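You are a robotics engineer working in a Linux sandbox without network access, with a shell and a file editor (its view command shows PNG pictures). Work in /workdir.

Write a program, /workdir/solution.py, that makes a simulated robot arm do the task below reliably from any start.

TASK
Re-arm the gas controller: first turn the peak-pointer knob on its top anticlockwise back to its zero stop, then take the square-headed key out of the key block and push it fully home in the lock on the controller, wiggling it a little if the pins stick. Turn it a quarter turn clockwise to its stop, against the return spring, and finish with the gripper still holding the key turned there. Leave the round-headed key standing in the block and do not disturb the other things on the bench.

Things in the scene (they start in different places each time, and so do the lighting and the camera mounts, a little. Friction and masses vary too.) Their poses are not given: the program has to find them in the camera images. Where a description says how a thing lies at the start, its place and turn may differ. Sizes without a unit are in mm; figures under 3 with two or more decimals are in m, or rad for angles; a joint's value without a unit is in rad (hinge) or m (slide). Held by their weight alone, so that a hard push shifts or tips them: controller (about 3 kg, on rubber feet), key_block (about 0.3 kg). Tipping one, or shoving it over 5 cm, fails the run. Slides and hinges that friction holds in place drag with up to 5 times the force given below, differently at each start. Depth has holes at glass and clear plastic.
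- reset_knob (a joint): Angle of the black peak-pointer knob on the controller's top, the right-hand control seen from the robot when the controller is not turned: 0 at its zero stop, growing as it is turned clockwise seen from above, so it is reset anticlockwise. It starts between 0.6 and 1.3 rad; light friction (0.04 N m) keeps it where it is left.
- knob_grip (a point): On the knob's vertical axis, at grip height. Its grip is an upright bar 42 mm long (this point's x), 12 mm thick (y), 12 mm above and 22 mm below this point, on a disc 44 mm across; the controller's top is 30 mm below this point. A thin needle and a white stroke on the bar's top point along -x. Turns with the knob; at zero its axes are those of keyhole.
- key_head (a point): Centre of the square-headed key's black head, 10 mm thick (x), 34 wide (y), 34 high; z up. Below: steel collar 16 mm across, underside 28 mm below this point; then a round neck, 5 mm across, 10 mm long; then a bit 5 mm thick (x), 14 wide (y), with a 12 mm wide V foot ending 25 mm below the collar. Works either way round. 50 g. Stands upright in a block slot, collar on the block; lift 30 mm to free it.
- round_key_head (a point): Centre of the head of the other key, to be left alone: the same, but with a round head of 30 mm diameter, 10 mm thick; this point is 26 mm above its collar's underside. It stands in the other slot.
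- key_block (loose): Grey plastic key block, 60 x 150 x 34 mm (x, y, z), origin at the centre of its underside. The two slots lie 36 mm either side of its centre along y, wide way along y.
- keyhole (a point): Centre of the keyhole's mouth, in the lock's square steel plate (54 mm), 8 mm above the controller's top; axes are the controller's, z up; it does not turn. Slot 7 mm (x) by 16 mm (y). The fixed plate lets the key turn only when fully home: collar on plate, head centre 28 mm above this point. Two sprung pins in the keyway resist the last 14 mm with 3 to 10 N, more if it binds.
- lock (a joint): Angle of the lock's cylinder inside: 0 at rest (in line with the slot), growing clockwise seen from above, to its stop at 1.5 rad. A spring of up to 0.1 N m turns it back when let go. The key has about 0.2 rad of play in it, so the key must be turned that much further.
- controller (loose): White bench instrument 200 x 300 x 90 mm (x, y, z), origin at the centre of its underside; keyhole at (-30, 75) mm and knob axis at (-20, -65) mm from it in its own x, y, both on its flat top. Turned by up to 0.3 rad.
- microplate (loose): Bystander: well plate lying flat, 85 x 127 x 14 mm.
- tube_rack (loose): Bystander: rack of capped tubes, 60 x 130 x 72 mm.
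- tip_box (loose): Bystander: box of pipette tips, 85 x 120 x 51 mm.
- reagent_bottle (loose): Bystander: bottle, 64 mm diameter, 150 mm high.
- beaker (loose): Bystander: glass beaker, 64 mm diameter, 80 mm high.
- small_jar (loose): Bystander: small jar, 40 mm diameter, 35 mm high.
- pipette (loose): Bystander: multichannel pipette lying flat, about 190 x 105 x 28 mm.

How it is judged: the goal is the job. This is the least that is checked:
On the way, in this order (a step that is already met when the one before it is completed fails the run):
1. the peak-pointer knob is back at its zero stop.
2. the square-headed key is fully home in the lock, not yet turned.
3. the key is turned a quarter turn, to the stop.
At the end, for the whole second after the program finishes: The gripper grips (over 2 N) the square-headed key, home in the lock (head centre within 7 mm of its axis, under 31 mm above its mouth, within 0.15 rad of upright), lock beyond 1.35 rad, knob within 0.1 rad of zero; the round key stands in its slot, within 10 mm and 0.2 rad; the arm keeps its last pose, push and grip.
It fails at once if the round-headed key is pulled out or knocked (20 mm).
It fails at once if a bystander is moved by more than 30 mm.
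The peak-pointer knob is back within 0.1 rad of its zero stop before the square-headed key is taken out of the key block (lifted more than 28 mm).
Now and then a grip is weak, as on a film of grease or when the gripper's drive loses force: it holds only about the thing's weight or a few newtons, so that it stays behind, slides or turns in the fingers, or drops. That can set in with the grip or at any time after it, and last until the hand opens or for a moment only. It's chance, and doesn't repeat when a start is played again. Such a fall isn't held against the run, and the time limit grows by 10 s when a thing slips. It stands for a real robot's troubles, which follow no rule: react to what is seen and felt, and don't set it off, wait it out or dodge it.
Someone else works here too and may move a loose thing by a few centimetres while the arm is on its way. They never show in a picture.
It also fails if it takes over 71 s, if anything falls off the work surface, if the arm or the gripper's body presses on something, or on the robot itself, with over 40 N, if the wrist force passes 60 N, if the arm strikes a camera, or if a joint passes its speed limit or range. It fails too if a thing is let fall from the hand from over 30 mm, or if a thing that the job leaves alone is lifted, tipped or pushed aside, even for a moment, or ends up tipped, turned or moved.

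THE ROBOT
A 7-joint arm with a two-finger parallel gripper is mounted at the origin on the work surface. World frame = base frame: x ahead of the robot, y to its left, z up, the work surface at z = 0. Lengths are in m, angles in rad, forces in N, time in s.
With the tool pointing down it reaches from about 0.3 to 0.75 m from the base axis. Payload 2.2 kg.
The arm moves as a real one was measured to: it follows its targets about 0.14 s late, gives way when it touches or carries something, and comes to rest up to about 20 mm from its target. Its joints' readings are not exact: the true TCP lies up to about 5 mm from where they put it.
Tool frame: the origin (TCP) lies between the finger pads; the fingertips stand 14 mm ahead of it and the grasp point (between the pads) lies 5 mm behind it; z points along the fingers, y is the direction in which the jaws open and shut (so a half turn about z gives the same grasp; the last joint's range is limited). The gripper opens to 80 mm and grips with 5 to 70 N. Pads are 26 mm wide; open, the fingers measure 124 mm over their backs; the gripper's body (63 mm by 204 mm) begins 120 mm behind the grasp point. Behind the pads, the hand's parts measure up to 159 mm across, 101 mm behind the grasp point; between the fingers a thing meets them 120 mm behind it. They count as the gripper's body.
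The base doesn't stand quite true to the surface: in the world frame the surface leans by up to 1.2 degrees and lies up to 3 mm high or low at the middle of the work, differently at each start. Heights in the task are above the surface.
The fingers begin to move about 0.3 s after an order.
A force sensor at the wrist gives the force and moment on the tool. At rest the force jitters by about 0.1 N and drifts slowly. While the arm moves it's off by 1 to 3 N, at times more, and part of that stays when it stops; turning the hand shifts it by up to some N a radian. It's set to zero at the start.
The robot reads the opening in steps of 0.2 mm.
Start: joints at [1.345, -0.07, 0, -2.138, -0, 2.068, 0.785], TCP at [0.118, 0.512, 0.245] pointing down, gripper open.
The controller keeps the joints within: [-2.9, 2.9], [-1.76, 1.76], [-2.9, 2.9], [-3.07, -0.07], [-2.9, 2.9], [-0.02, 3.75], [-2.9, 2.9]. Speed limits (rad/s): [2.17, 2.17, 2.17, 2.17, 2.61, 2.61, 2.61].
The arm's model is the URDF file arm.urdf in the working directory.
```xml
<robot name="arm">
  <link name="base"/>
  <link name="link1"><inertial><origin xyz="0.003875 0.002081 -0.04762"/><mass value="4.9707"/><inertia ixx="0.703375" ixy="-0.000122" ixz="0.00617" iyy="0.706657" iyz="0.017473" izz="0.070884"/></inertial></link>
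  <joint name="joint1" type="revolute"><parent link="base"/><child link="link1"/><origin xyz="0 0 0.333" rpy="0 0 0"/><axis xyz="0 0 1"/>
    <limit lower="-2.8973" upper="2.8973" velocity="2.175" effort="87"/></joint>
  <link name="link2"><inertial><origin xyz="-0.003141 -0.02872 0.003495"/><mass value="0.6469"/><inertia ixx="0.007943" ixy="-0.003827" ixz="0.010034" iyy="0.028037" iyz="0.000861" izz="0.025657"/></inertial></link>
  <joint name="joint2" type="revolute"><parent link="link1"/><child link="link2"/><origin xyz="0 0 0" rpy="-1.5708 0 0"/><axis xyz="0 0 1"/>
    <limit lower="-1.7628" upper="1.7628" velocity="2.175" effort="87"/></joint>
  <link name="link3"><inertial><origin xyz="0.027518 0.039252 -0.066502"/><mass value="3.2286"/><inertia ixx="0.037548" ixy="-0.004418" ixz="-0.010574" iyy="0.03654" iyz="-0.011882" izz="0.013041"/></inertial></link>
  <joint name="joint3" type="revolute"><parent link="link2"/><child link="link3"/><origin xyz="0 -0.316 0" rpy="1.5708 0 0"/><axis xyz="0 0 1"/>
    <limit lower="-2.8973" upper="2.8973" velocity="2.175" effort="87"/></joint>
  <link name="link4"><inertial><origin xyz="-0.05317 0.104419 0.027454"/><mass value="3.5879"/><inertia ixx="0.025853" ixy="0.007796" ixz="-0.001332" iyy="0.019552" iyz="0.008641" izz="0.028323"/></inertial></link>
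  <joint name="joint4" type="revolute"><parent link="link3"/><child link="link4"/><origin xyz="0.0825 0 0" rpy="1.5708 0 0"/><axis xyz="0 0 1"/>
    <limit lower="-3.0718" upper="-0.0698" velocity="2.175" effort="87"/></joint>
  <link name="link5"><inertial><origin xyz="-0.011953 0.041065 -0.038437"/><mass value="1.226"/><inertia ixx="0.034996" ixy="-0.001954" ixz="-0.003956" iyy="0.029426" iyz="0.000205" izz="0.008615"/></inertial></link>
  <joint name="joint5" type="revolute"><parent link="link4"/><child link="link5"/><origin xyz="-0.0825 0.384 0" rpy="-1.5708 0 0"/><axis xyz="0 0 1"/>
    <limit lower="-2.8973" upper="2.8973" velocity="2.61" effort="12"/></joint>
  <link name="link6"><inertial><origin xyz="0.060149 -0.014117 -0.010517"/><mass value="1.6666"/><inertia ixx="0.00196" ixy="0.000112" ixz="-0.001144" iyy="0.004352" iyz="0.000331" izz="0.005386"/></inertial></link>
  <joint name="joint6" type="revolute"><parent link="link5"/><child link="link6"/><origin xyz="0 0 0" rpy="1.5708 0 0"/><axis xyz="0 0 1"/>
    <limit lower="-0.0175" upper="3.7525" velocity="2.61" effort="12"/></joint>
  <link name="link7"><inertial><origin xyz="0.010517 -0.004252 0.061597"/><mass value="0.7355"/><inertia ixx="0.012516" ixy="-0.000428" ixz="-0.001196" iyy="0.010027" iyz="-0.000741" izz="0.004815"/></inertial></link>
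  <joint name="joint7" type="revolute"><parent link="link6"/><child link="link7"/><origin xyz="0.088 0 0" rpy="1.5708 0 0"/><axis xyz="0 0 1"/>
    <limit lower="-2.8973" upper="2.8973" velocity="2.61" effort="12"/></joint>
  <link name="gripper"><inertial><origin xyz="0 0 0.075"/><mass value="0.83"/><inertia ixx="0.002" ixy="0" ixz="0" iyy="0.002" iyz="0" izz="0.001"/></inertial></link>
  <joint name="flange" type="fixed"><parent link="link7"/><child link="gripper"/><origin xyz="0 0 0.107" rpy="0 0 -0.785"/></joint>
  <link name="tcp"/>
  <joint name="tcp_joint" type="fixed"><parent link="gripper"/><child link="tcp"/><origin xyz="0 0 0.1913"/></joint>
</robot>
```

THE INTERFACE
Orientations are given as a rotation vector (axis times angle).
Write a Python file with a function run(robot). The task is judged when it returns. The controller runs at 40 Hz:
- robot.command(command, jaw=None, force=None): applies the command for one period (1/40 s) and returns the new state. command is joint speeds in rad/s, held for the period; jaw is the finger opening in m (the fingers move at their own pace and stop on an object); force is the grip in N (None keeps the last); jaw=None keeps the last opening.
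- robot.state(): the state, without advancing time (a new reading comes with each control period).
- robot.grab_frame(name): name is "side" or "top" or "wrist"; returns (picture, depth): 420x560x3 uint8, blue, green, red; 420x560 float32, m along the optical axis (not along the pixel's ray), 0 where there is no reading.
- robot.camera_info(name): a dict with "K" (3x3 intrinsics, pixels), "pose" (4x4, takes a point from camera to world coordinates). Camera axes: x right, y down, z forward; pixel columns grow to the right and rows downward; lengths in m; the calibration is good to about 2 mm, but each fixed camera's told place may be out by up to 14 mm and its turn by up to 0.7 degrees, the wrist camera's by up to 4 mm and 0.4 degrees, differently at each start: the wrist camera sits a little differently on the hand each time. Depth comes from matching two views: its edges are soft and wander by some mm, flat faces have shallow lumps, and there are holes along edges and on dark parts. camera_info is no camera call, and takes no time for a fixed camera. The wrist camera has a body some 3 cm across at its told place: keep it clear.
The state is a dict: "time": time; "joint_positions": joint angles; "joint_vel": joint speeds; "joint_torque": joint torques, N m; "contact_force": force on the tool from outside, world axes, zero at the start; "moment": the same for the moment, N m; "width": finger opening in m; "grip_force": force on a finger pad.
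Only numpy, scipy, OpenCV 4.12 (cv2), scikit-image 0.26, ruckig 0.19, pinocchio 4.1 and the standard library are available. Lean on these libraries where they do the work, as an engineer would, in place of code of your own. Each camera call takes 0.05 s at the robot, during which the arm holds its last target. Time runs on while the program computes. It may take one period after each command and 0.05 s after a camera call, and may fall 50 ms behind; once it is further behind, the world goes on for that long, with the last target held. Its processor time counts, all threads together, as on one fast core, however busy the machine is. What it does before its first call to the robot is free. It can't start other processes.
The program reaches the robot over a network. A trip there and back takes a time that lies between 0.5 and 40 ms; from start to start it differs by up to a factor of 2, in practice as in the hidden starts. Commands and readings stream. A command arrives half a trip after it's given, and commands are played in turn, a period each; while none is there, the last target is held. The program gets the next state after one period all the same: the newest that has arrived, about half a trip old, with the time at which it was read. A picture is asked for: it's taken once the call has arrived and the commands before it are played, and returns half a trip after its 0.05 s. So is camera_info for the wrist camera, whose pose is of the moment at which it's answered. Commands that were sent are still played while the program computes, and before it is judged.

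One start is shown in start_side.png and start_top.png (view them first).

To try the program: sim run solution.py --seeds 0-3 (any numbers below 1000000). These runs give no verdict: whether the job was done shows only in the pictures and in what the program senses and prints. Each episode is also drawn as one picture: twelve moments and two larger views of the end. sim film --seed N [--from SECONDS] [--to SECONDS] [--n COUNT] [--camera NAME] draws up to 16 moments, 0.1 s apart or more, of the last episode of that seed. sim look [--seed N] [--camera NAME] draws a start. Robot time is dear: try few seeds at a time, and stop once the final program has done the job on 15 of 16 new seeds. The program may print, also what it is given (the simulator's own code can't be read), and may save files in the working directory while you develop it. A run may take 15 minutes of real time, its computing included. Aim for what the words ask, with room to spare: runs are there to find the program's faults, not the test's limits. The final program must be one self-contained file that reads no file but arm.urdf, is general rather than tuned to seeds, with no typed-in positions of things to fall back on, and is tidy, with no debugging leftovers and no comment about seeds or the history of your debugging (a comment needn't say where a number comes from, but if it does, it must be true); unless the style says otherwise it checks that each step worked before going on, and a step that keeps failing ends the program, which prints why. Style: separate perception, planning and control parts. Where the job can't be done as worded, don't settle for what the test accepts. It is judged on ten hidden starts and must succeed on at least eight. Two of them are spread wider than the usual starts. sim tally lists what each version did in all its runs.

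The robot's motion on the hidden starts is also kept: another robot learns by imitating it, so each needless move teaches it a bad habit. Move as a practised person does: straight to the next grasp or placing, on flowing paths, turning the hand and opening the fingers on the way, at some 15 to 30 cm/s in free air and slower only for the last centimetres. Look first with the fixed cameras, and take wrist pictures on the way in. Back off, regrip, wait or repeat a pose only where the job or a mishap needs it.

View /workdir/start_side.png

View /workdir/start_top.png

```bash
cd /workdir; ls -la; sim --help; sim run --help; sim look --help; sim film --help; nproc; python -V; pip list 2>/dev/null
```

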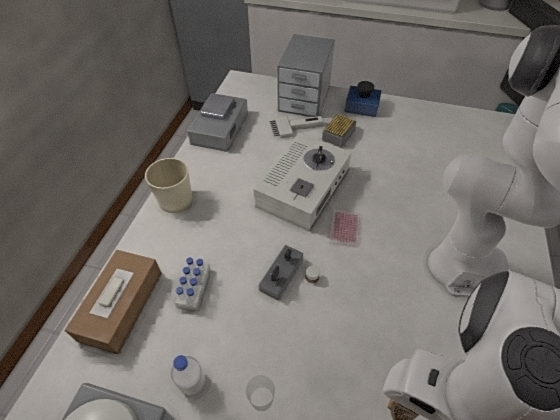

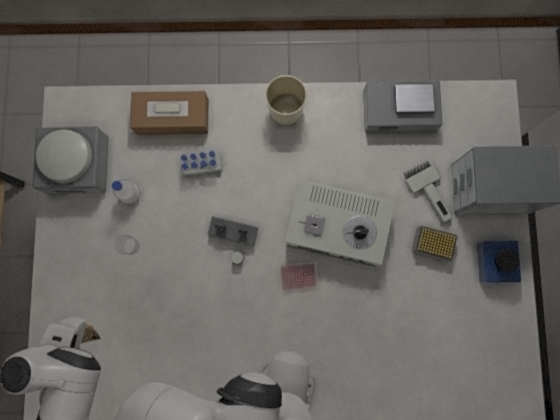

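```text
total 620
drwxr-xr-x  3 agent agent   4096 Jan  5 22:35 .
drwxr-xr-x 23 root  root    4096 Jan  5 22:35 ..
-rw-r--r--  1 agent agent   3568 Jan  1  1970 arm.urdf
drwxr-xr-x  2 agent agent   4096 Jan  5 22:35 pics
-rw-r--r--  1 agent agent 334439 Jan  1  1970 start_side.png
-rw-r--r--  1 agent agent 280540 Jan  1  1970 start_top.png
usage: sim [-h] {run,look,film,tally} ...

positional arguments:
  {run,look,film,tally}

options:
  -h, --help            show this help message and exit
usage: sim run [-h] [--seeds SEEDS] [--film] program

positional arguments:
  program

options:
  -h, --help     show this help message and exit
  --seeds SEEDS
  --film
usage: sim look [-h] [--seed SEED] [--camera CAMERA]

options:
  -h, --help       show this help message and exit
  --seed SEED
  --camera CAMERA
usage: sim film [-h] [--seed SEED] [--from START] [--to STOP] [--n N]
                [--camera CAMERA]

options:
  -h, --help       show this help message and exit
  --seed SEED
  --from START
  --to STOP
  --n N
  --camera CAMERA
4
Python 3.13.15
```

```bash
cd /workdir; mkdir -p dev; cat > dev/probe0.py <<'E'
import numpy as np, pickle, time, os
def run(robot):
    d={}
    for n in ("top","side","wrist"):
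        d[n]=(robot.grab_frame(n),robot.camera_info(n))
        print(n,d[n][1], robot.state()['time'])
    d['s']=robot.state(); print(d['s'])
    f='dev/p0_%d.pkl'%time.time_ns()
    print(f, os.getcwd())
    pickle.dump(d,open(f,'wb'))
E
time sim run dev/probe0.py --seeds 0-5; ls dev pics
```

```text
seed 0: ran (1.48 s)
  peaks (forces smoothed over 0.04 s; joint_speed as a share of its limit): {'wrist_N': 0.02, 'joint_speed': 0.0}
  printed:
    top {'K': array([[512.3123809 ,   0.        , 284.69809422],
           [  0.        , 512.3123809 , 212.04696326],
           [  0.        ,   0.        ,   1.        ]]), 'pose': array([[-0.01301076, -0.98871681,  0.14923066,  0.27440353],
           [-0.99985624,  0.01448715,  0.00881046, -0.02938789],
           [-0.01087298, -0.14909458, -0.98876316,  1.63232513],
           [ 0.        ,  0.        ,  0.        ,  1.        ]])} 0.0583
    side {'K': array([[390.65088109,   0.        , 279.71681838],
           [  0.        , 390.65088109, 207.52153622],
           [  0.        ,   0.        ,   1.        ]]), 'pose': array([[-0.97058272, -0.19830267,  0.13654758,  0.3450187 ],
           [-0.24022131,  0.7593886 , -0.60466741,  0.67796092],
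           [ 0.01621448, -0.61968137, -0.78468598,  0.98431165],
           [ 0.        ,  0.        ,  0.        ,  1.        ]])} 0.1167
    wrist {'K': array([[398.59641329,   0.        , 281.3063377 ],
           [  0.        , 398.59641329, 208.34828694],
           [  0.        ,   0.        ,   1.        ]]), 'pose': array([[ 9.74766834e-01, -2.15580028e-01, -5.79212373e-02,
             1.21930401e-01],
           [-2.23225147e-01, -9.40926302e-01, -2.54613881e-01,
             5.89329820e-01],
           [ 3.90052000e-04,  2.61118643e-01, -9.65306636e-01,
             4.15220877e-01],
           [ 0.00000000e+00,  0.00000000e+00,  0.00000000e+00,
             1.00000000e+00]])} 0.1833
    {'time': 0.1833, 'joint_positions': array([ 1.34500007e+00, -7.04209367e-02, -1.92203357e-06, -2.13935899e+00,
            2.96784566e-07,  2.06779092e+00,  7.85002137e-01]), 'joint_vel': array([ 0.00187611, -0.00045546,  0.00155986,  0.00206144, -0.00150315,
           -0.00054482, -0.00093566]), 'joint_torque': array([ -0.07482698, -28.14435125,  -0.14597449,  22.75628794,
             0.5650748 ,   2.42397396,  -0.06497972]), 'contact_force': array([ 0.1239874 ,  0.16467303, -0.01001421]), 'moment': array([-2.96887430e-03,  3.80641246e-05,  7.99503978e-03]), 'grip_force': 0.0, 'width': 0.080472}
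    dev/p0_1799188621097389800.pkl /workdir
seed 1: ran (1.47 s)
  peaks (forces smoothed over 0.04 s; joint_speed as a share of its limit): {'wrist_N': 0.05, 'joint_speed': 0.0}
  printed:
    top {'K': array([[512.3123809 ,   0.        , 284.69809422],
           [  0.        , 512.3123809 , 212.04696326],
           [  0.        ,   0.        ,   1.        ]]), 'pose': array([[-0.01983785, -0.98994102,  0.14008294,  0.27371121],
           [-0.99976397,  0.02088269,  0.00599262,  0.00418059],
           [-0.00885765, -0.139931  , -0.99012164,  1.64823853],
           [ 0.        ,  0.        ,  0.        ,  1.        ]])} 0.0583
    side {'K': array([[390.65088109,   0.        , 279.71681838],
           [  0.        , 390.65088109, 207.52153622],
           [  0.        ,   0.        ,   1.        ]]), 'pose': array([[-0.97971254, -0.1603448 ,  0.12022019,  0.36087033],
           [-0.20029682,  0.76345093, -0.61402268,  0.70345807],
           [ 0.00667313, -0.62564544, -0.780079  ,  0.99077642],
           [ 0.        ,  0.        ,  0.        ,  1.        ]])} 0.1083
    wrist {'K': array([[398.59641329,   0.        , 281.3063377 ],
           [  0.        , 398.59641329, 208.34828694],
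           [  0.        ,   0.        ,   1.        ]]), 'pose': array([[ 9.74766784e-01, -2.15580070e-01, -5.79219293e-02,
             1.21927792e-01],
           [-2.23225367e-01, -9.40925579e-01, -2.54616360e-01,
             5.89329442e-01],
           [ 3.89987891e-04,  2.61121215e-01, -9.65305941e-01,
             4.15215806e-01],
           [ 0.00000000e+00,  0.00000000e+00,  0.00000000e+00,
             1.00000000e+00]])} 0.1667
    {'time': 0.1667, 'joint_positions': array([ 1.34499831e+00, -7.04239275e-02,  3.28993506e-07, -2.13935574e+00,
           -1.07051300e-06,  2.06779128e+00,  7.84999993e-01]), 'joint_vel': array([ 0.00424153, -0.00268755, -0.00081037, -0.00046331,  0.00043821,
           -0.00464278,  0.00206752]), 'joint_torque': array([ -0.46361787, -27.72828419,  -0.55881586,  22.86751705,
             0.537473  ,   2.45484746,  -0.07115792]), 'contact_force': array([-0.0228463 ,  0.19536859, -0.11024252]), 'moment': array([ 0.00077791, -0.00223183,  0.0029214 ]), 'grip_force': 0.0, 'width': 0.080472}
    dev/p0_1799188621134526515.pkl /workdir
seed 2: ran (1.47 s)
  peaks (forces smoothed over 0.04 s; joint_speed as a share of its limit): {'wrist_N': 0.04, 'joint_speed': 0.0}
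  printed:
    top {'K': array([[512.3123809 ,   0.        , 284.69809422],
           [  0.        , 512.3123809 , 212.04696326],
           [  0.        ,   0.        ,   1.        ]]), 'pose': array([[ 0.01314177, -0.9868676 ,  0.16099578,  0.25904593],
           [-0.99990229, -0.01373757, -0.00258812, -0.00750318],
           [ 0.00476583, -0.16094604, -0.9869517 ,  1.65740013],
           [ 0.        ,  0.        ,  0.        ,  1.        ]])} 0.0583
    side {'K': array([[390.65088109,   0.        , 279.71681838],
           [  0.        , 390.65088109, 207.52153622],
           [  0.        ,   0.        ,   1.        ]]), 'pose': array([[-0.96972154, -0.18539587,  0.15896072,  0.33938635],
           [-0.24398705,  0.76350018, -0.59794464,  0.69712466],
           [-0.01051008, -0.61862415, -0.78561676,  1.02116924],
           [ 0.        ,  0.        ,  0.        ,  1.        ]])} 0.1083
    wrist {'K': array([[398.59641329,   0.        , 281.3063377 ],
           [  0.        , 398.59641329, 208.34828694],
           [  0.        ,   0.        ,   1.        ]]), 'pose': array([[ 9.74765852e-01, -2.15584020e-01, -5.79229199e-02,
             1.21930332e-01],
           [-2.23229440e-01, -9.40925303e-01, -2.54613809e-01,
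             5.89335489e-01],
           [ 3.89527620e-04,  2.61118947e-01, -9.65306554e-01,
             4.15210319e-01],
           [ 0.00000000e+00,  0.00000000e+00,  0.00000000e+00,
             1.00000000e+00]])} 0.1667
    {'time': 0.1667, 'joint_positions': array([ 1.34500197e+00, -7.04192357e-02, -5.20683152e-06, -2.13935545e+00,
            7.95050353e-07,  2.06779178e+00,  7.84996723e-01]), 'joint_vel': array([-0.00099857,  0.00200062, -0.0025484 ,  0.00203995,  0.00076674,
           -0.00316641,  0.00100698]), 'joint_torque': array([-9.95156010e-04, -2.82434998e+01, -5.48136099e-02,  2.27254488e+01,
            5.48821144e-01,  2.42987416e+00, -9.22154885e-02]), 'contact_force': array([-0.02696187,  0.11630537, -0.03435075]), 'moment': array([ 0.0034561 ,  0.00207503, -0.0073798 ]), 'grip_force': 0.0, 'width': 0.080472}
    dev/p0_1799188621110156439.pkl /workdir
seed 3: ran (1.47 s)
  peaks (forces smoothed over 0.04 s; joint_speed as a share of its limit): {'wrist_N': 0.04, 'joint_speed': 0.0}
  printed:
    top {'K': array([[512.3123809 ,   0.        , 284.69809422],
           [  0.        , 512.3123809 , 212.04696326],
           [  0.        ,   0.        ,   1.        ]]), 'pose': array([[ 0.02357695, -0.98832069,  0.15055343,  0.24412953],
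           [-0.99971234, -0.02264499,  0.00790186, -0.01032206],
           [-0.00440029, -0.15069642, -0.98857029,  1.65090077],
           [ 0.        ,  0.        ,  0.        ,  1.        ]])} 0.0583
    side {'K': array([[390.65088109,   0.        , 279.71681838],
           [  0.        , 390.65088109, 207.52153622],
           [  0.        ,   0.        ,   1.        ]]), 'pose': array([[-0.97363955, -0.16224484,  0.16032042,  0.30464014],
           [-0.22765858,  0.73456246, -0.6392101 ,  0.71477127],
           [-0.01405683, -0.65885856, -0.7521355 ,  0.9766149 ],
           [ 0.        ,  0.        ,  0.        ,  1.        ]])} 0.1083
    wrist {'K': array([[398.59641329,   0.        , 281.3063377 ],
           [  0.        , 398.59641329, 208.34828694],
           [  0.        ,   0.        ,   1.        ]]), 'pose': array([[ 9.74753030e-01, -2.15637296e-01, -5.79403693e-02,
             1.21966656e-01],
           [-2.23285424e-01, -9.40913567e-01, -2.54608088e-01,
             5.89325037e-01],
           [ 3.86119951e-04,  2.61117245e-01, -9.65307016e-01,
             4.15217806e-01],
           [ 0.00000000e+00,  0.00000000e+00,  0.00000000e+00,
             1.00000000e+00]])} 0.175
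    {'time': 0.175, 'joint_positions': array([ 1.34499161e+00, -7.04199271e-02, -5.21769154e-05, -2.13935371e+00,
           -9.07526288e-07,  2.06779169e+00,  7.85000455e-01]), 'joint_vel': array([-0.00143548,  0.00129258,  0.00116913,  0.00066946, -0.00120676,
            0.00023525,  0.00304316]), 'joint_torque': array([  0.51037054, -28.13496229,   0.47626075,  22.76964788,
             0.56836404,   2.43443349,  -0.06660135]), 'contact_force': array([-0.20856891,  0.1651176 ,  0.00101657]), 'moment': array([ 0.00046891,  0.00230543, -0.00162703]), 'grip_force': 0.0, 'width': 0.080472}
    dev/p0_1799188621132367092.pkl /workdir
seed 4: ran (1.47 s)
  peaks (forces smoothed over 0.04 s; joint_speed as a share of its limit): {'wrist_N': 0.03, 'joint_speed': 0.0}
  printed:
    top {'K': array([[512.3123809 ,   0.        , 284.69809422],
           [  0.        , 512.3123809 , 212.04696326],
           [  0.        ,   0.        ,   1.        ]]), 'pose': array([[ 0.00650209, -0.9893029 ,  0.14573091,  0.2684889 ],
           [-0.99995221, -0.0053686 ,  0.0081699 , -0.0060771 ],
           [-0.00730014, -0.14577707, -0.98929053,  1.65015427],
           [ 0.        ,  0.        ,  0.        ,  1.        ]])} 0.0583
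    side {'K': array([[390.65088109,   0.        , 279.71681838],
           [  0.        , 390.65088109, 207.52153622],
           [  0.        ,   0.        ,   1.        ]]), 'pose': array([[-0.98340574, -0.15451515,  0.09506956,  0.37155613],
           [-0.18028855,  0.77391338, -0.60708659,  0.67602439],
           [ 0.02022847, -0.61415239, -0.78892817,  1.00620039],
           [ 0.        ,  0.        ,  0.        ,  1.        ]])} 0.1083
    wrist {'K': array([[398.59641329,   0.        , 281.3063377 ],
           [  0.        , 398.59641329, 208.34828694],
           [  0.        ,   0.        ,   1.        ]]), 'pose': array([[ 9.74766802e-01, -2.15579977e-01, -5.79219727e-02,
             1.21926630e-01],
           [-2.23225288e-01, -9.40925489e-01, -2.54616762e-01,
             5.89327338e-01],
           [ 3.90015062e-04,  2.61121616e-01, -9.65305832e-01,
             4.15215453e-01],
           [ 0.00000000e+00,  0.00000000e+00,  0.00000000e+00,
             1.00000000e+00]])} 0.175
    {'time': 0.175, 'joint_positions': array([ 1.34499914e+00, -7.04226012e-02,  3.83449841e-06, -2.13935583e+00,
            2.20609049e-06,  2.06778619e+00,  7.84999557e-01]), 'joint_vel': array([ 5.59604616e-04, -9.47169853e-04,  5.81659965e-04,  4.50746067e-03,
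           -2.46400257e-04,  3.55174684e-03, -8.02488029e-05]), 'joint_torque': array([ -0.31745765, -27.69990899,  -0.39423639,  22.85702037,
             0.54740252,   2.45819553,  -0.08305534]), 'contact_force': array([ 0.21256015,  0.11727235, -0.13535237]), 'moment': array([ 0.00948422, -0.00129058, -0.01097347]), 'grip_force': 0.0, 'width': 0.080472}
    dev/p0_1799188624157151860.pkl /workdir
seed 5: ran (1.48 s)
  peaks (forces smoothed over 0.04 s; joint_speed as a share of its limit): {'wrist_N': 0.02, 'joint_speed': 0.0}
  printed:
    top {'K': array([[512.3123809 ,   0.        , 284.69809422],
           [  0.        , 512.3123809 , 212.04696326],
           [  0.        ,   0.        ,   1.        ]]), 'pose': array([[-0.02147439, -0.9887713 ,  0.14788564,  0.2611467 ],
           [-0.99975498,  0.0220322 ,  0.00213459, -0.01647592],
           [-0.00536887, -0.14780357, -0.98900216,  1.63362   ],
           [ 0.        ,  0.        ,  0.        ,  1.        ]])} 0.0583
    side {'K': array([[390.65088109,   0.        , 279.71681838],
           [  0.        , 390.65088109, 207.52153622],
           [  0.        ,   0.        ,   1.        ]]), 'pose': array([[-0.97667847, -0.15301929,  0.15061298,  0.32347228],
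           [-0.21345688,  0.76760679, -0.60433101,  0.68101253],
           [-0.02313724, -0.62238646, -0.78236805,  1.01031759],
           [ 0.        ,  0.        ,  0.        ,  1.        ]])} 0.1167
    wrist {'K': array([[398.59641329,   0.        , 281.3063377 ],
           [  0.        , 398.59641329, 208.34828694],
           [  0.        ,   0.        ,   1.        ]]), 'pose': array([[ 9.74766798e-01, -2.15580039e-01, -5.79218027e-02,
             1.21929543e-01],
           [-2.23225305e-01, -9.40925967e-01, -2.54614982e-01,
             5.89335980e-01],
           [ 3.89779551e-04,  2.61119842e-01, -9.65306312e-01,
             4.15213462e-01],
           [ 0.00000000e+00,  0.00000000e+00,  0.00000000e+00,
             1.00000000e+00]])} 0.1833
    {'time': 0.1833, 'joint_positions': array([ 1.34500089e+00, -7.04158144e-02,  3.54098870e-06, -2.13935239e+00,
            2.49580426e-06,  2.06779348e+00,  7.84998188e-01]), 'joint_vel': array([ 0.00151309, -0.00011261, -0.00140143,  0.00188823, -0.00051466,
           -0.00130287,  0.0030934 ]), 'joint_torque': array([ -0.12151332, -28.30787325,  -0.19155829,  22.73552237,
             0.55624862,   2.41465057,  -0.06929374]), 'contact_force': array([ 0.07016715, -0.05970002, -0.05810913]), 'moment': array([-0.00033306, -0.0040641 ,  0.00227185]), 'grip_force': 0.0, 'width': 0.080472}
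    dev/p0_1799188624105429012.pkl /workdir
6 run
dev:
p0_1799188621097389800.pkl
p0_1799188621110156439.pkl
p0_1799188621132367092.pkl
p0_1799188621134526515.pkl
p0_1799188624105429012.pkl
p0_1799188624157151860.pkl
probe0.py

pics:

real	0m6.975s
user	0m0.024s
sys	0m0.008s
```

```bash
cd /workdir/dev; mv p0_1799188621097389800.pkl s0.pkl; mv p0_1799188621134526515.pkl s1.pkl; mv p0_1799188621110156439.pkl s2.pkl; mv p0_1799188621132367092.pkl s3.pkl; mv p0_1799188624157151860.pkl s4.pkl; mv p0_1799188624105429012.pkl s5.pkl
cat > v0.py <<'E'
import pickle,numpy as np,cv2,pinocchio as pin
def cloud(dep,info):
    K=info['K'];T=info['pose'];v,u=np.mgrid[:420,:560]
    P=np.stack([(u-K[0,2])/K[0,0]*dep,(v-K[1,2])/K[1,1]*dep,dep],-1)
    return P@T[:3,:3].T+T[:3,3]
for cam in ('top','side'):
  rows=[]
  for s in range(6):
    d=pickle.load(open(f's{s}.pkl','rb'))
    (im,dep),info=d[cam];z=cloud(dep,info)[...,2]
    c=cv2.applyColorMap(np.clip((z+.02)/.17*255,0,255).astype('u1'),cv2.COLORMAP_TURBO);c[dep==0]=0
    rows.append(np.hstack([im,c]))
  cv2.imwrite(cam+'.png',np.hstack([np.vstack(rows[:3]),np.vstack(rows[3:])]))
(im,dep),info=d['wrist']
cv2.imwrite('w.png',np.hstack([im,cv2.applyColorMap(np.clip(dep/.5*255,0,255).astype('u1'),cv2.COLORMAP_TURBO)]))
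m=pin.buildModelFromUrdf('../arm.urdf');D=m.createData()
np.set_printoptions(suppress=True,precision=5)
for s in range(3):
  d=pickle.load(open(f's{s}.pkl','rb'))
  pin.framesForwardKinematics(m,D,d['s']['joint_positions']);T=D.oMf[m.getFrameId('tcp')].homogeneous
  print(T);print(np.linalg.inv(T)@d['wrist'][1]['pose'])
E
python v0.py
```

View /workdir/dev/top.png

View /workdir/dev/side.png

View /workdir/dev/w.png

```text
[[ 0.22389  0.97462 -0.00026  0.11742]
 [ 0.97461 -0.22389 -0.00112  0.51116]
 [-0.00115 -0.00001 -1.       0.24462]
 [ 0.       0.       0.       1.     ]]
[[ 0.00068 -0.96561 -0.26001  0.077  ]
 [ 1.       0.00055  0.00056 -0.0131 ]
 [-0.0004  -0.26001  0.96561 -0.17069]
 [ 0.       0.       0.       1.     ]]
[[ 0.22388  0.97462 -0.00026  0.11742]
 [ 0.97462 -0.22388 -0.00111  0.51116]
 [-0.00114 -0.00001 -1.       0.24463]
 [ 0.       0.       0.       1.     ]]
[[ 0.00067 -0.9656  -0.26002  0.077  ]
 [ 1.       0.00055  0.00056 -0.01311]
 [-0.0004  -0.26002  0.9656  -0.17068]
 [ 0.       0.       0.       1.     ]]
[[ 0.22388  0.97462 -0.00026  0.11742]
 [ 0.97462 -0.22388 -0.00111  0.51116]
 [-0.00114 -0.00001 -1.       0.24462]
 [ 0.       0.       0.       1.     ]]
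[[ 0.00067 -0.9656  -0.26001  0.07701]
 [ 1.       0.00054  0.00056 -0.01311]
 [-0.0004  -0.26001  0.9656  -0.17068]
 [ 0.       0.       0.       1.     ]]
```

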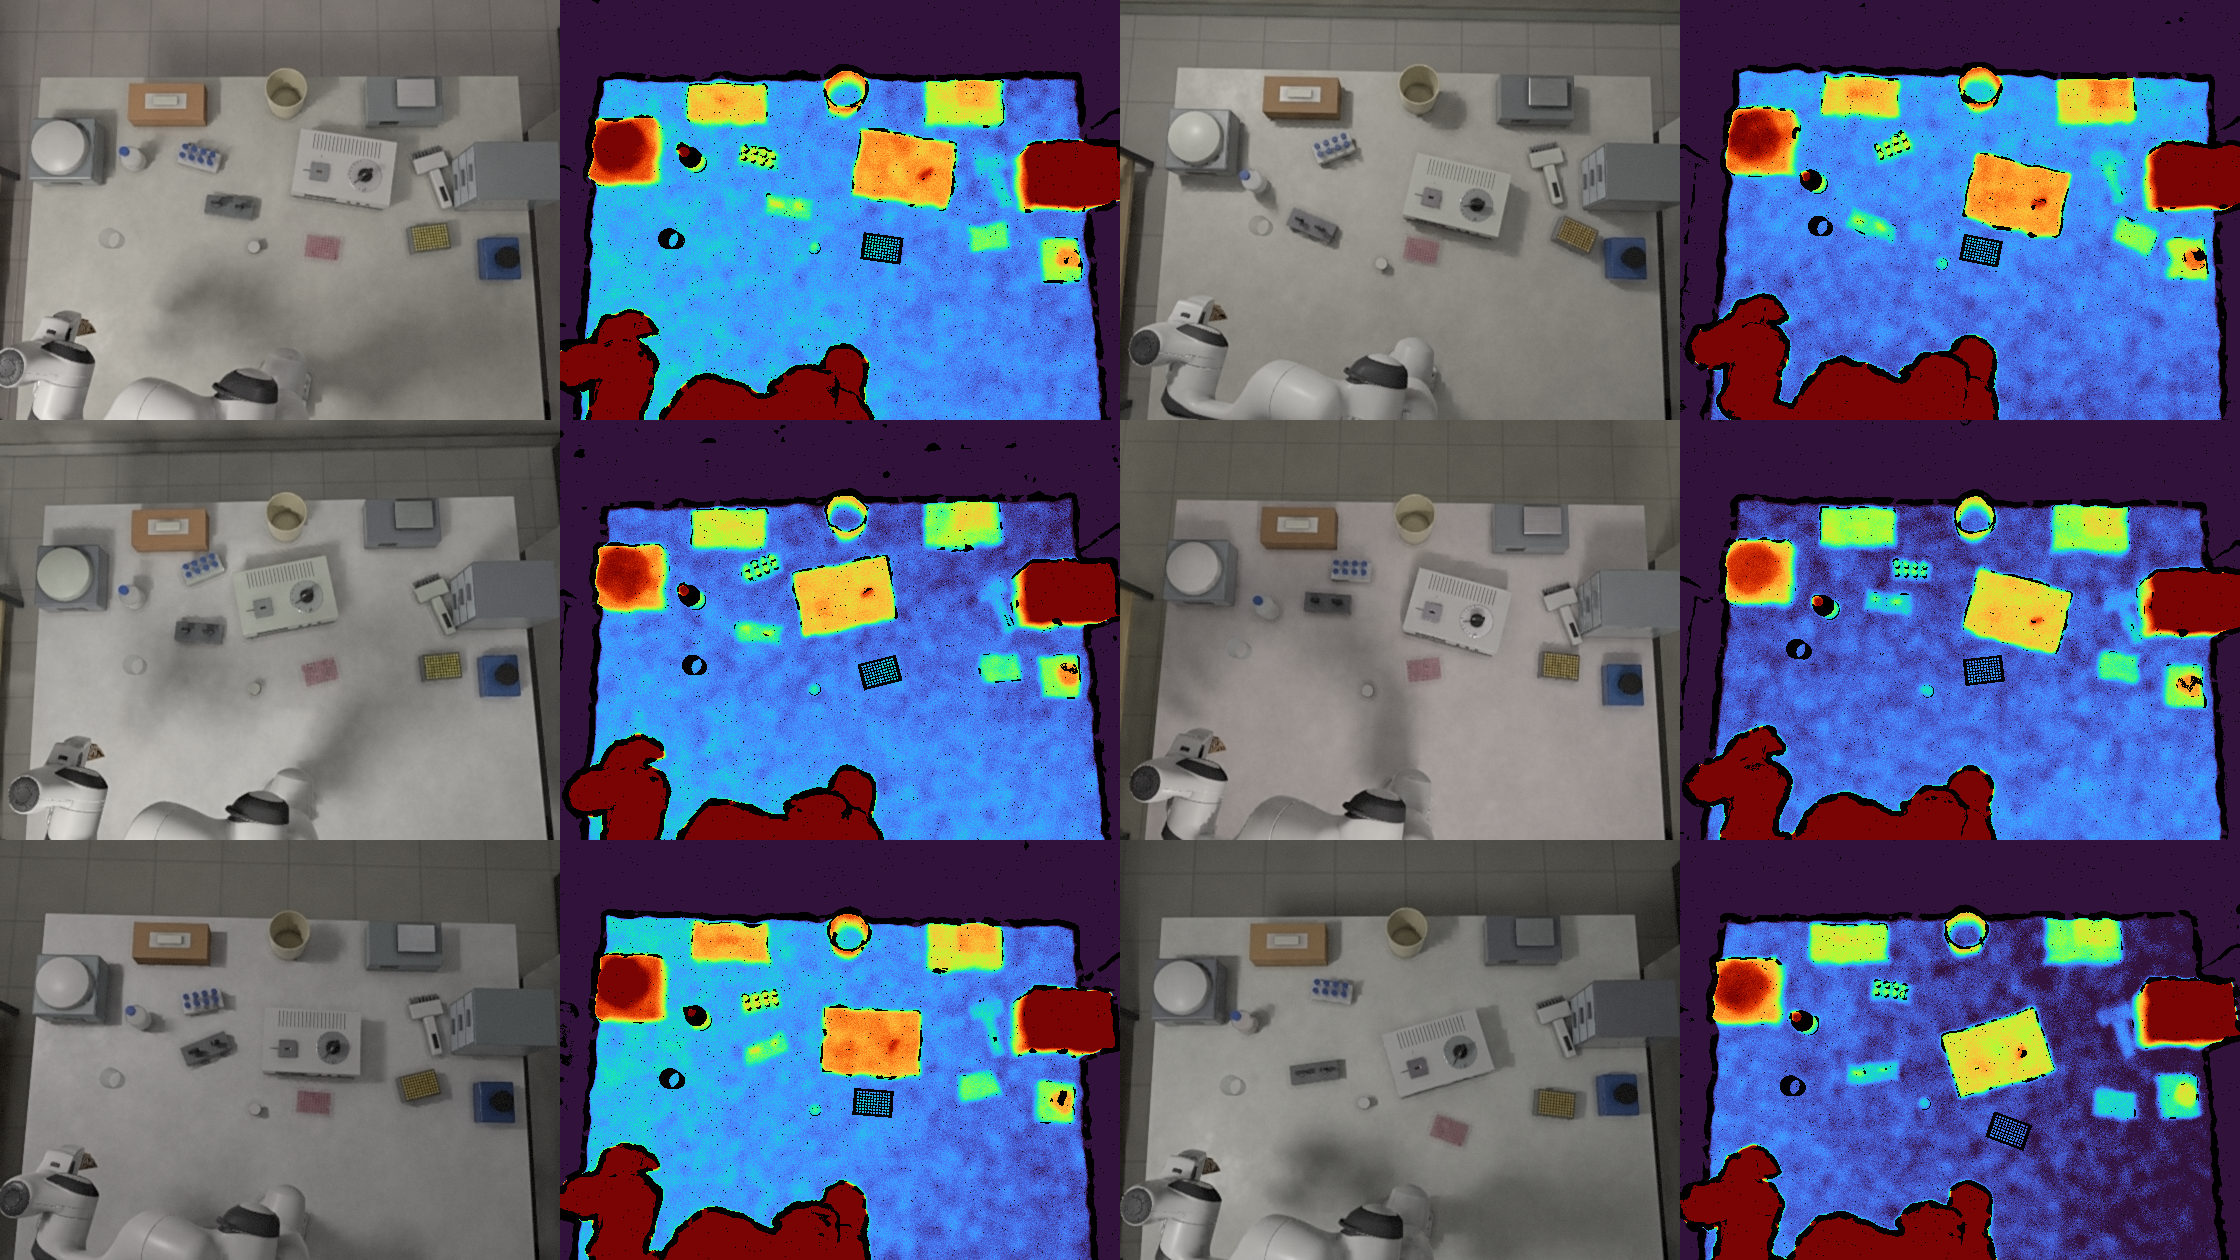

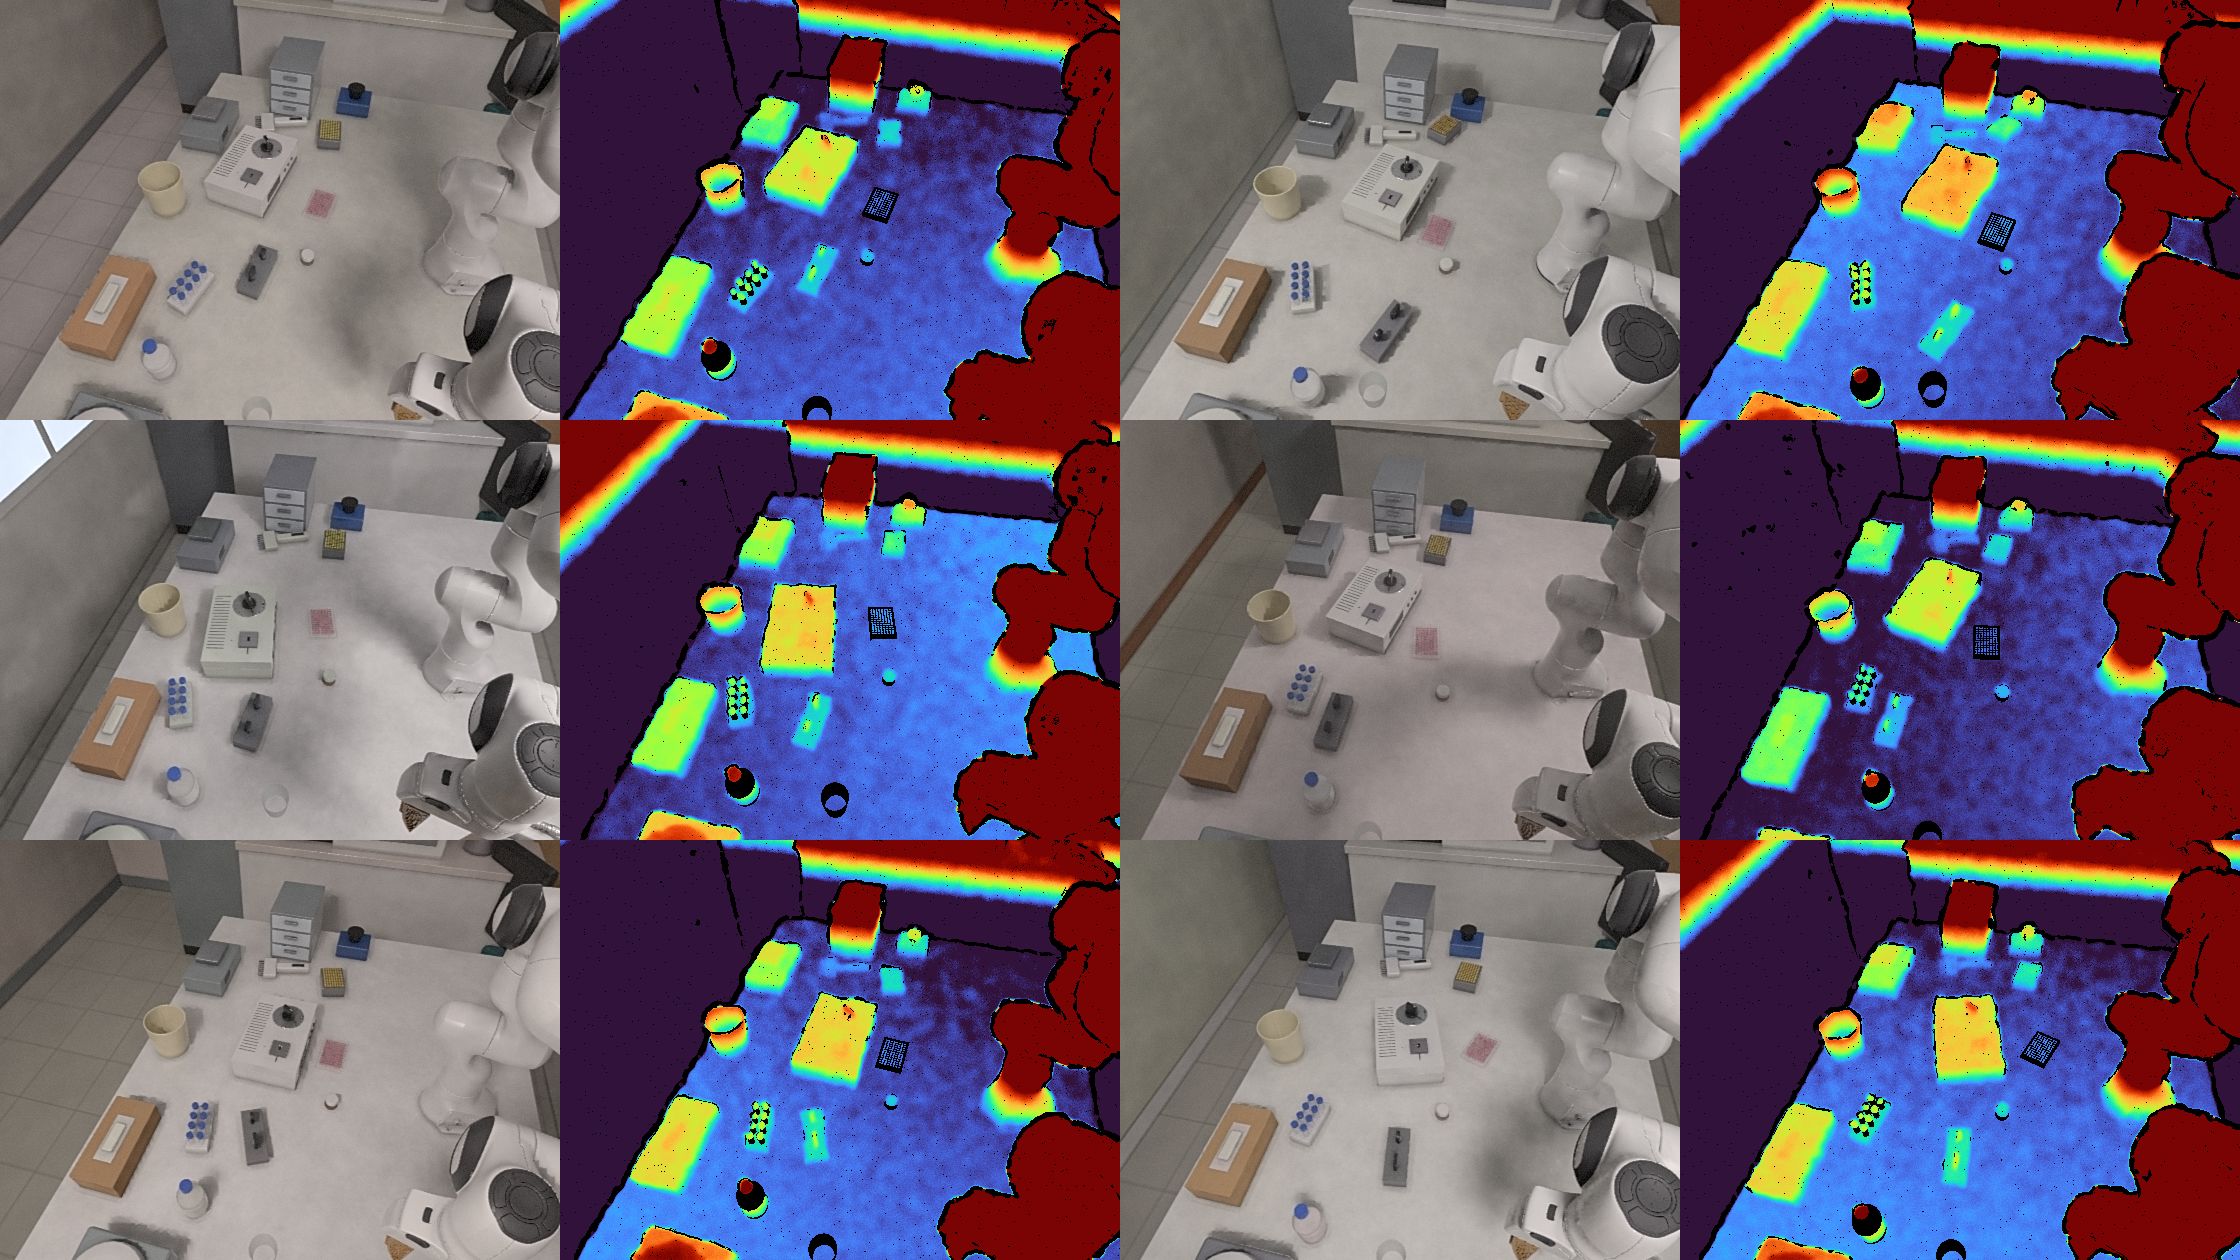

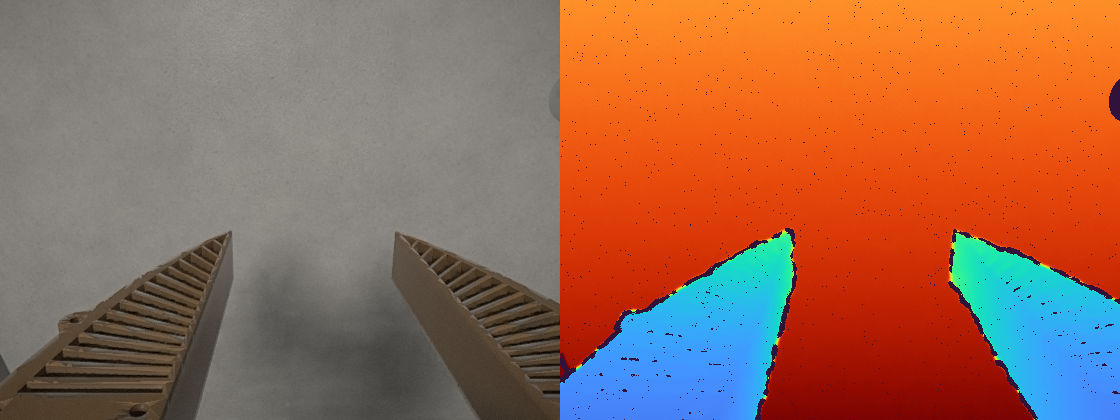

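```bash
cd /workdir/dev; cat > coarse.py <<'E'
import numpy as np, cv2
def cloud(dep,K,T):
    v,u=np.mgrid[:dep.shape[0],:dep.shape[1]].astype('f4')
    P=np.stack([(u-K[0,2])/K[0,0]*dep,(v-K[1,2])/K[1,1]*dep,dep],-1)
    return P@T[:3,:3].T+T[:3,3]
def coarse(im,dep,info,verbose=False):
    K,T=info['K'],info['pose'];P=cloud(dep,K,T)
    r=np.hypot(P[...,0],P[...,1]); ok=(dep>0)&(r>.2)&(r<.9)&(P[...,0]>.1)
    Q=P[ok&(abs(P[...,2])<.05)][::15];A=np.c_[Q[:,:2],np.ones(len(Q))];k=np.ones(len(Q),bool)
    for t in(.02,.01,.007,.007):
        c=np.linalg.lstsq(A[k],Q[k,2],rcond=None)[0];k=abs(A@c-Q[:,2])<t
    h=P[...,2]-P[...,:2]@c[:2]-c[2]
    g=im.mean(2);tab=np.median(g[ok&(abs(h)<.007)]);sat=(im.max(2)-im.min(2))
    out=[]
    for m,size,H in(((h>.065)&(h<.14),(.2,.3),.09),((h>.012)&(h<.09)&(g<.72*tab)&(sat<25),(.06,.15),.034)):
        m=cv2.morphologyEx((m&ok).astype('u1'),cv2.MORPH_CLOSE,np.ones((3,3)));m=cv2.morphologyEx(m,cv2.MORPH_OPEN,np.ones((5,5)))
        n,L,st,_=cv2.connectedComponentsWithStats(m);best=[]
        for i in range(1,n):
            if st[i,4]<200:continue
            v,u=np.nonzero(L==i);d=np.c_[(u-K[0,2])/K[0,0],(v-K[1,2])/K[1,1],np.ones(len(u))]@T[:3,:3].T
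            nn=np.r_[-c[:2],1];X=T[:3,3]+d*((c[2]+H-nn@T[:3,3])/(d@nn))[:,None]
            (x,y),(a,b),an=cv2.minAreaRect(X[:,:2].astype('f4'));an=np.radians(an)
            if a>b:a,b,an=b,a,an+np.pi/2
            an=(an+np.pi/2)%np.pi-np.pi/2
            best.append((abs(a-size[0])+abs(b-size[1]),x,y,c@[x,y,1],an,a,b))
        best.sort();out.append(np.array(best[0][1:5]))
        if verbose:print(np.round(best[:2],3))
    return out,c
if __name__=='__main__':
    import pickle
    for s in range(6):
      for cam in('top','side'):
        (im,dep),info=pickle.load(open(f's{s}.pkl','rb'))[cam];print(s,cam);print(coarse(im,dep,info,True)[1].round(4))
E
python coarse.py
sed '/^if __name__/,$d' coarse.py > probe1.py; cat >> probe1.py <<'E'
import pinocchio as pin,pickle,time
m=pin.buildModelFromUrdf('arm.urdf');D=m.createData();F=m.getFrameId('tcp')
def fk(q):
    pin.framesForwardKinematics(m,D,q);return D.oMf[F].homogeneous.copy()
def Rt(y): return np.array([[np.cos(y),np.sin(y),0],[np.sin(y),-np.cos(y),0],[0,0,-1]])
def ik(q,x):
    q=q.copy()
    for _ in range(3):
        T=fk(q);J=pin.computeFrameJacobian(m,D,q,F,pin.LOCAL_WORLD_ALIGNED)
        e=np.r_[x[:3]-T[:3,3],pin.log3(Rt(x[3])@T[:3,:3].T)];i=[0,1,3,4,5,6]
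        q[i]+=np.linalg.solve(J[:,i],e)
    return q
def run(robot):
    top=(robot.grab_frame('top'),robot.camera_info('top'))
    (C,B),c=coarse(*top[0],top[1]);log=[];pics=[]
    s=robot.state();qt=np.array([1.345,-0.07,0,-2.138,0,2.068,0.785]);x=np.r_[fk(qt)[:3,3],1.345];qr=qt.copy();I=np.zeros(7)
    def step(xx,ki=0):
        nonlocal qt,qr,s,I
        qr=ik(qr,xx);I=I+ki*.025*(qr-s['joint_positions']);v=(qr+I-qt)*40;qt=qt+v/40;s=robot.command(v);log.append((qt.copy(),qr.copy(),s))
    def pic():
        t0=robot.state();f=robot.grab_frame('wrist');pics.append((f,t0,robot.state(),len(log)))
    def mv(g,T,at=(),rest=24,integ=40):
        nonlocal x
        n=int(T*40);g=np.array(g)
        for i in range(1,n+1):
            u=i/n;step(x+(g-x)*(10*u**3-15*u**4+6*u**5))
            if i in at:pic()
        x=g
        for i in range(rest):step(x)
        for i in range(integ):step(x,3)
        pic()
    def loc(O,a,b,h,y):return [O[0]+a*np.cos(O[3])-b*np.sin(O[3]),O[1]+a*np.sin(O[3])+b*np.cos(O[3]),O[2]+h,O[3]+y]
    wi=robot.camera_info('wrist');pic()
    mv(loc(C,-.02,-.065,.22,-.95),3.5,(50,60,70,80,90,100,120))
    mv(loc(C,-.02,-.065,.17,-.95),.8)
    mv(loc(C,-.02,-.065,.17,0),1)
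    mv(loc(B,0,0,.19,1.57),2,(20,40,60))
    mv(loc(B,0,.036,.125,1.57),1)
    mv(loc(B,0,.036,.2,1.57),1,rest=0,integ=0)
    mv(loc(C,-.03,.075,.2,1.57),1.6,(40,))
    mv(loc(C,-.03,.075,.16,1.57),.8)
    mv(loc(C,-.02,.075,.16,1.57),2,integ=0)
    mv(loc(C,-.04,.075,.16,1.57),3,integ=0)
    pickle.dump(dict(log=log,pics=pics,wi=wi,C=C,B=B,top=top),open('dev/p1_%.0f.pkl'%(top[1]['pose'][0,3]*1e4),'wb'))
E
cd ..; sim run dev/probe1.py --seeds 0-1; ls dev pics
```

```text
0 top
[[ 0.012  0.64  -0.199  0.011 -0.161  0.209  0.297]
 [ 0.289  0.592 -0.56   0.007 -1.411  0.045  0.167]]
[[ 0.007  0.535  0.159  0.015 -0.105  0.063  0.147]
 [ 0.039  0.796 -0.349  0.009  0.015  0.03   0.14 ]]
[-0.002   0.0121  0.0146]
0 side
[[ 0.036  0.632 -0.182 -0.014 -0.175  0.213  0.323]
 [ 0.198  0.596 -0.577 -0.019 -1.499  0.121  0.182]]
[[ 0.017  0.52   0.169 -0.007 -0.141  0.068  0.158]
 [ 0.075  0.824 -0.347 -0.018  0.119  0.092  0.193]]
[-0.0107  0.0152 -0.004 ]
1 top
[[ 0.008  0.608  0.012  0.002  0.166  0.204  0.296]
 [ 0.29   0.587 -0.536 -0.002 -1.489  0.04   0.17 ]]
[[ 0.018  0.507  0.288  0.006 -0.02   0.077  0.15 ]
 [ 0.043  0.528 -0.545 -0.001 -0.176  0.055  0.113]]
[-0.0197  0.0085  0.0139]
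1 side
[[ 0.015  0.62  -0.004 -0.004  0.169  0.2    0.314]
 [ 0.212  0.6   -0.58  -0.002 -1.507  0.118  0.17 ]]
[[ 1.90e-02  5.16e-01  2.69e-01 -3.00e-03 -1.06e-01  7.10e-02  1.57e-01]
 [ 7.10e-02  5.65e-01 -5.48e-01 -1.00e-03 -1.39e+00  7.60e-02  9.50e-02]]
[-0.022  -0.0038  0.0094]
2 top
[[ 0.01   0.545 -0.093  0.012 -0.036  0.206  0.296]
 [ 0.286  0.608 -0.562  0.005  1.533  0.041  0.174]]
[[ 0.011  0.528  0.24   0.018  0.398  0.067  0.147]
 [ 0.025  0.826 -0.34   0.01  -0.059  0.064  0.129]]
[0.0082 0.0169 0.0093]
2 side
[[ 0.021  0.555 -0.073 -0.005 -0.017  0.202  0.319]
 [ 0.206  0.623 -0.565 -0.013 -1.53   0.108  0.186]]
[[ 0.014  0.53   0.255  0.001  0.411  0.066  0.158]
 [ 0.029  0.835 -0.325 -0.006 -0.122  0.074  0.164]]
[ 0.0132  0.0182 -0.0107]
3 top
[[ 0.013  0.537 -0.155  0.011 -0.203  0.211  0.298]
 [ 0.251  0.652  0.607  0.011  1.495  0.121  0.128]]
[[ 0.041  0.816 -0.36   0.017 -0.001  0.078  0.126]
 [ 0.072  0.649  0.61   0.011  0.107  0.124  0.142]]
[ 0.0178 -0.0032  0.0011]
3 side
[[ 0.036  0.539 -0.134  0.002 -0.226  0.212  0.324]
 [ 0.189  0.597 -0.58   0.006 -1.487  0.128  0.182]]
[[ 0.009  0.441  0.31  -0.002 -0.362  0.067  0.152]
 [ 0.068  0.828 -0.355  0.009  0.024  0.09   0.188]]
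[ 0.0214 -0.0042 -0.0097]
4 top
[[ 0.009  0.566 -0.154 -0.003 -0.261  0.207  0.298]
 [ 0.254  0.581 -0.574 -0.002 -1.521  0.069  0.177]]
[[ 0.017  0.577 -0.544 -0.002  1.549  0.048  0.154]
 [ 0.019  0.603  0.254 -0.004 -0.163  0.072  0.157]]
[-0.0141 -0.003   0.0049]
4 side
[[ 0.036  0.583 -0.153 -0.017 -0.246  0.214  0.323]
 [ 0.2    0.606 -0.594 -0.018  1.57   0.116  0.184]]
[[ 0.016  0.61   0.259 -0.016 -0.053  0.069  0.157]
 [ 0.068  0.425 -0.43  -0.015  1.494  0.056  0.086]]
[-0.0174  0.0021 -0.0063]
5 top
[[ 0.008  0.489 -0.114 -0.01   0.281  0.206  0.301]
 [ 0.254  0.583 -0.569 -0.018 -1.308  0.071  0.175]]
[[ 0.003  0.444  0.271 -0.004  0.123  0.061  0.152]
 [ 0.023  0.82  -0.358 -0.015 -0.018  0.075  0.158]]
[-0.0017  0.0163 -0.0074]
5 side
[[ 0.022  0.494 -0.099 -0.004  0.282  0.198  0.32 ]
 [ 0.195  0.604 -0.575 -0.014 -1.494  0.12   0.185]]
[[ 0.01   0.443  0.282  0.005  0.127  0.06   0.16 ]
 [ 0.081  0.829 -0.353 -0.009  0.008  0.087  0.204]]
[ 0.0024  0.0228 -0.0025]
seed 0: ran (31.82 s)
  peaks (forces smoothed over 0.04 s; joint_speed as a share of its limit): {'wrist_N': 2.36, 'joint_speed': 0.63}
seed 1: ran (31.92 s, 0.13 s of it while the program computed)
  peaks (forces smoothed over 0.04 s; joint_speed as a share of its limit): {'wrist_N': 1.72, 'joint_speed': 0.63}
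seed 0 drawn, picture: /workdir/pics/film_8_0.png
seed 1 drawn, picture: /workdir/pics/film_8_1.png
2 run
dev:
coarse.py
p1_2737.pkl
p1_2744.pkl
probe0.py
probe1.py
s0.pkl
s1.pkl
s2.pkl
s3.pkl
s4.pkl
s5.pkl
side.png
top.png
v0.py
w.png

pics:
film_8_0.png
film_8_1.png
```

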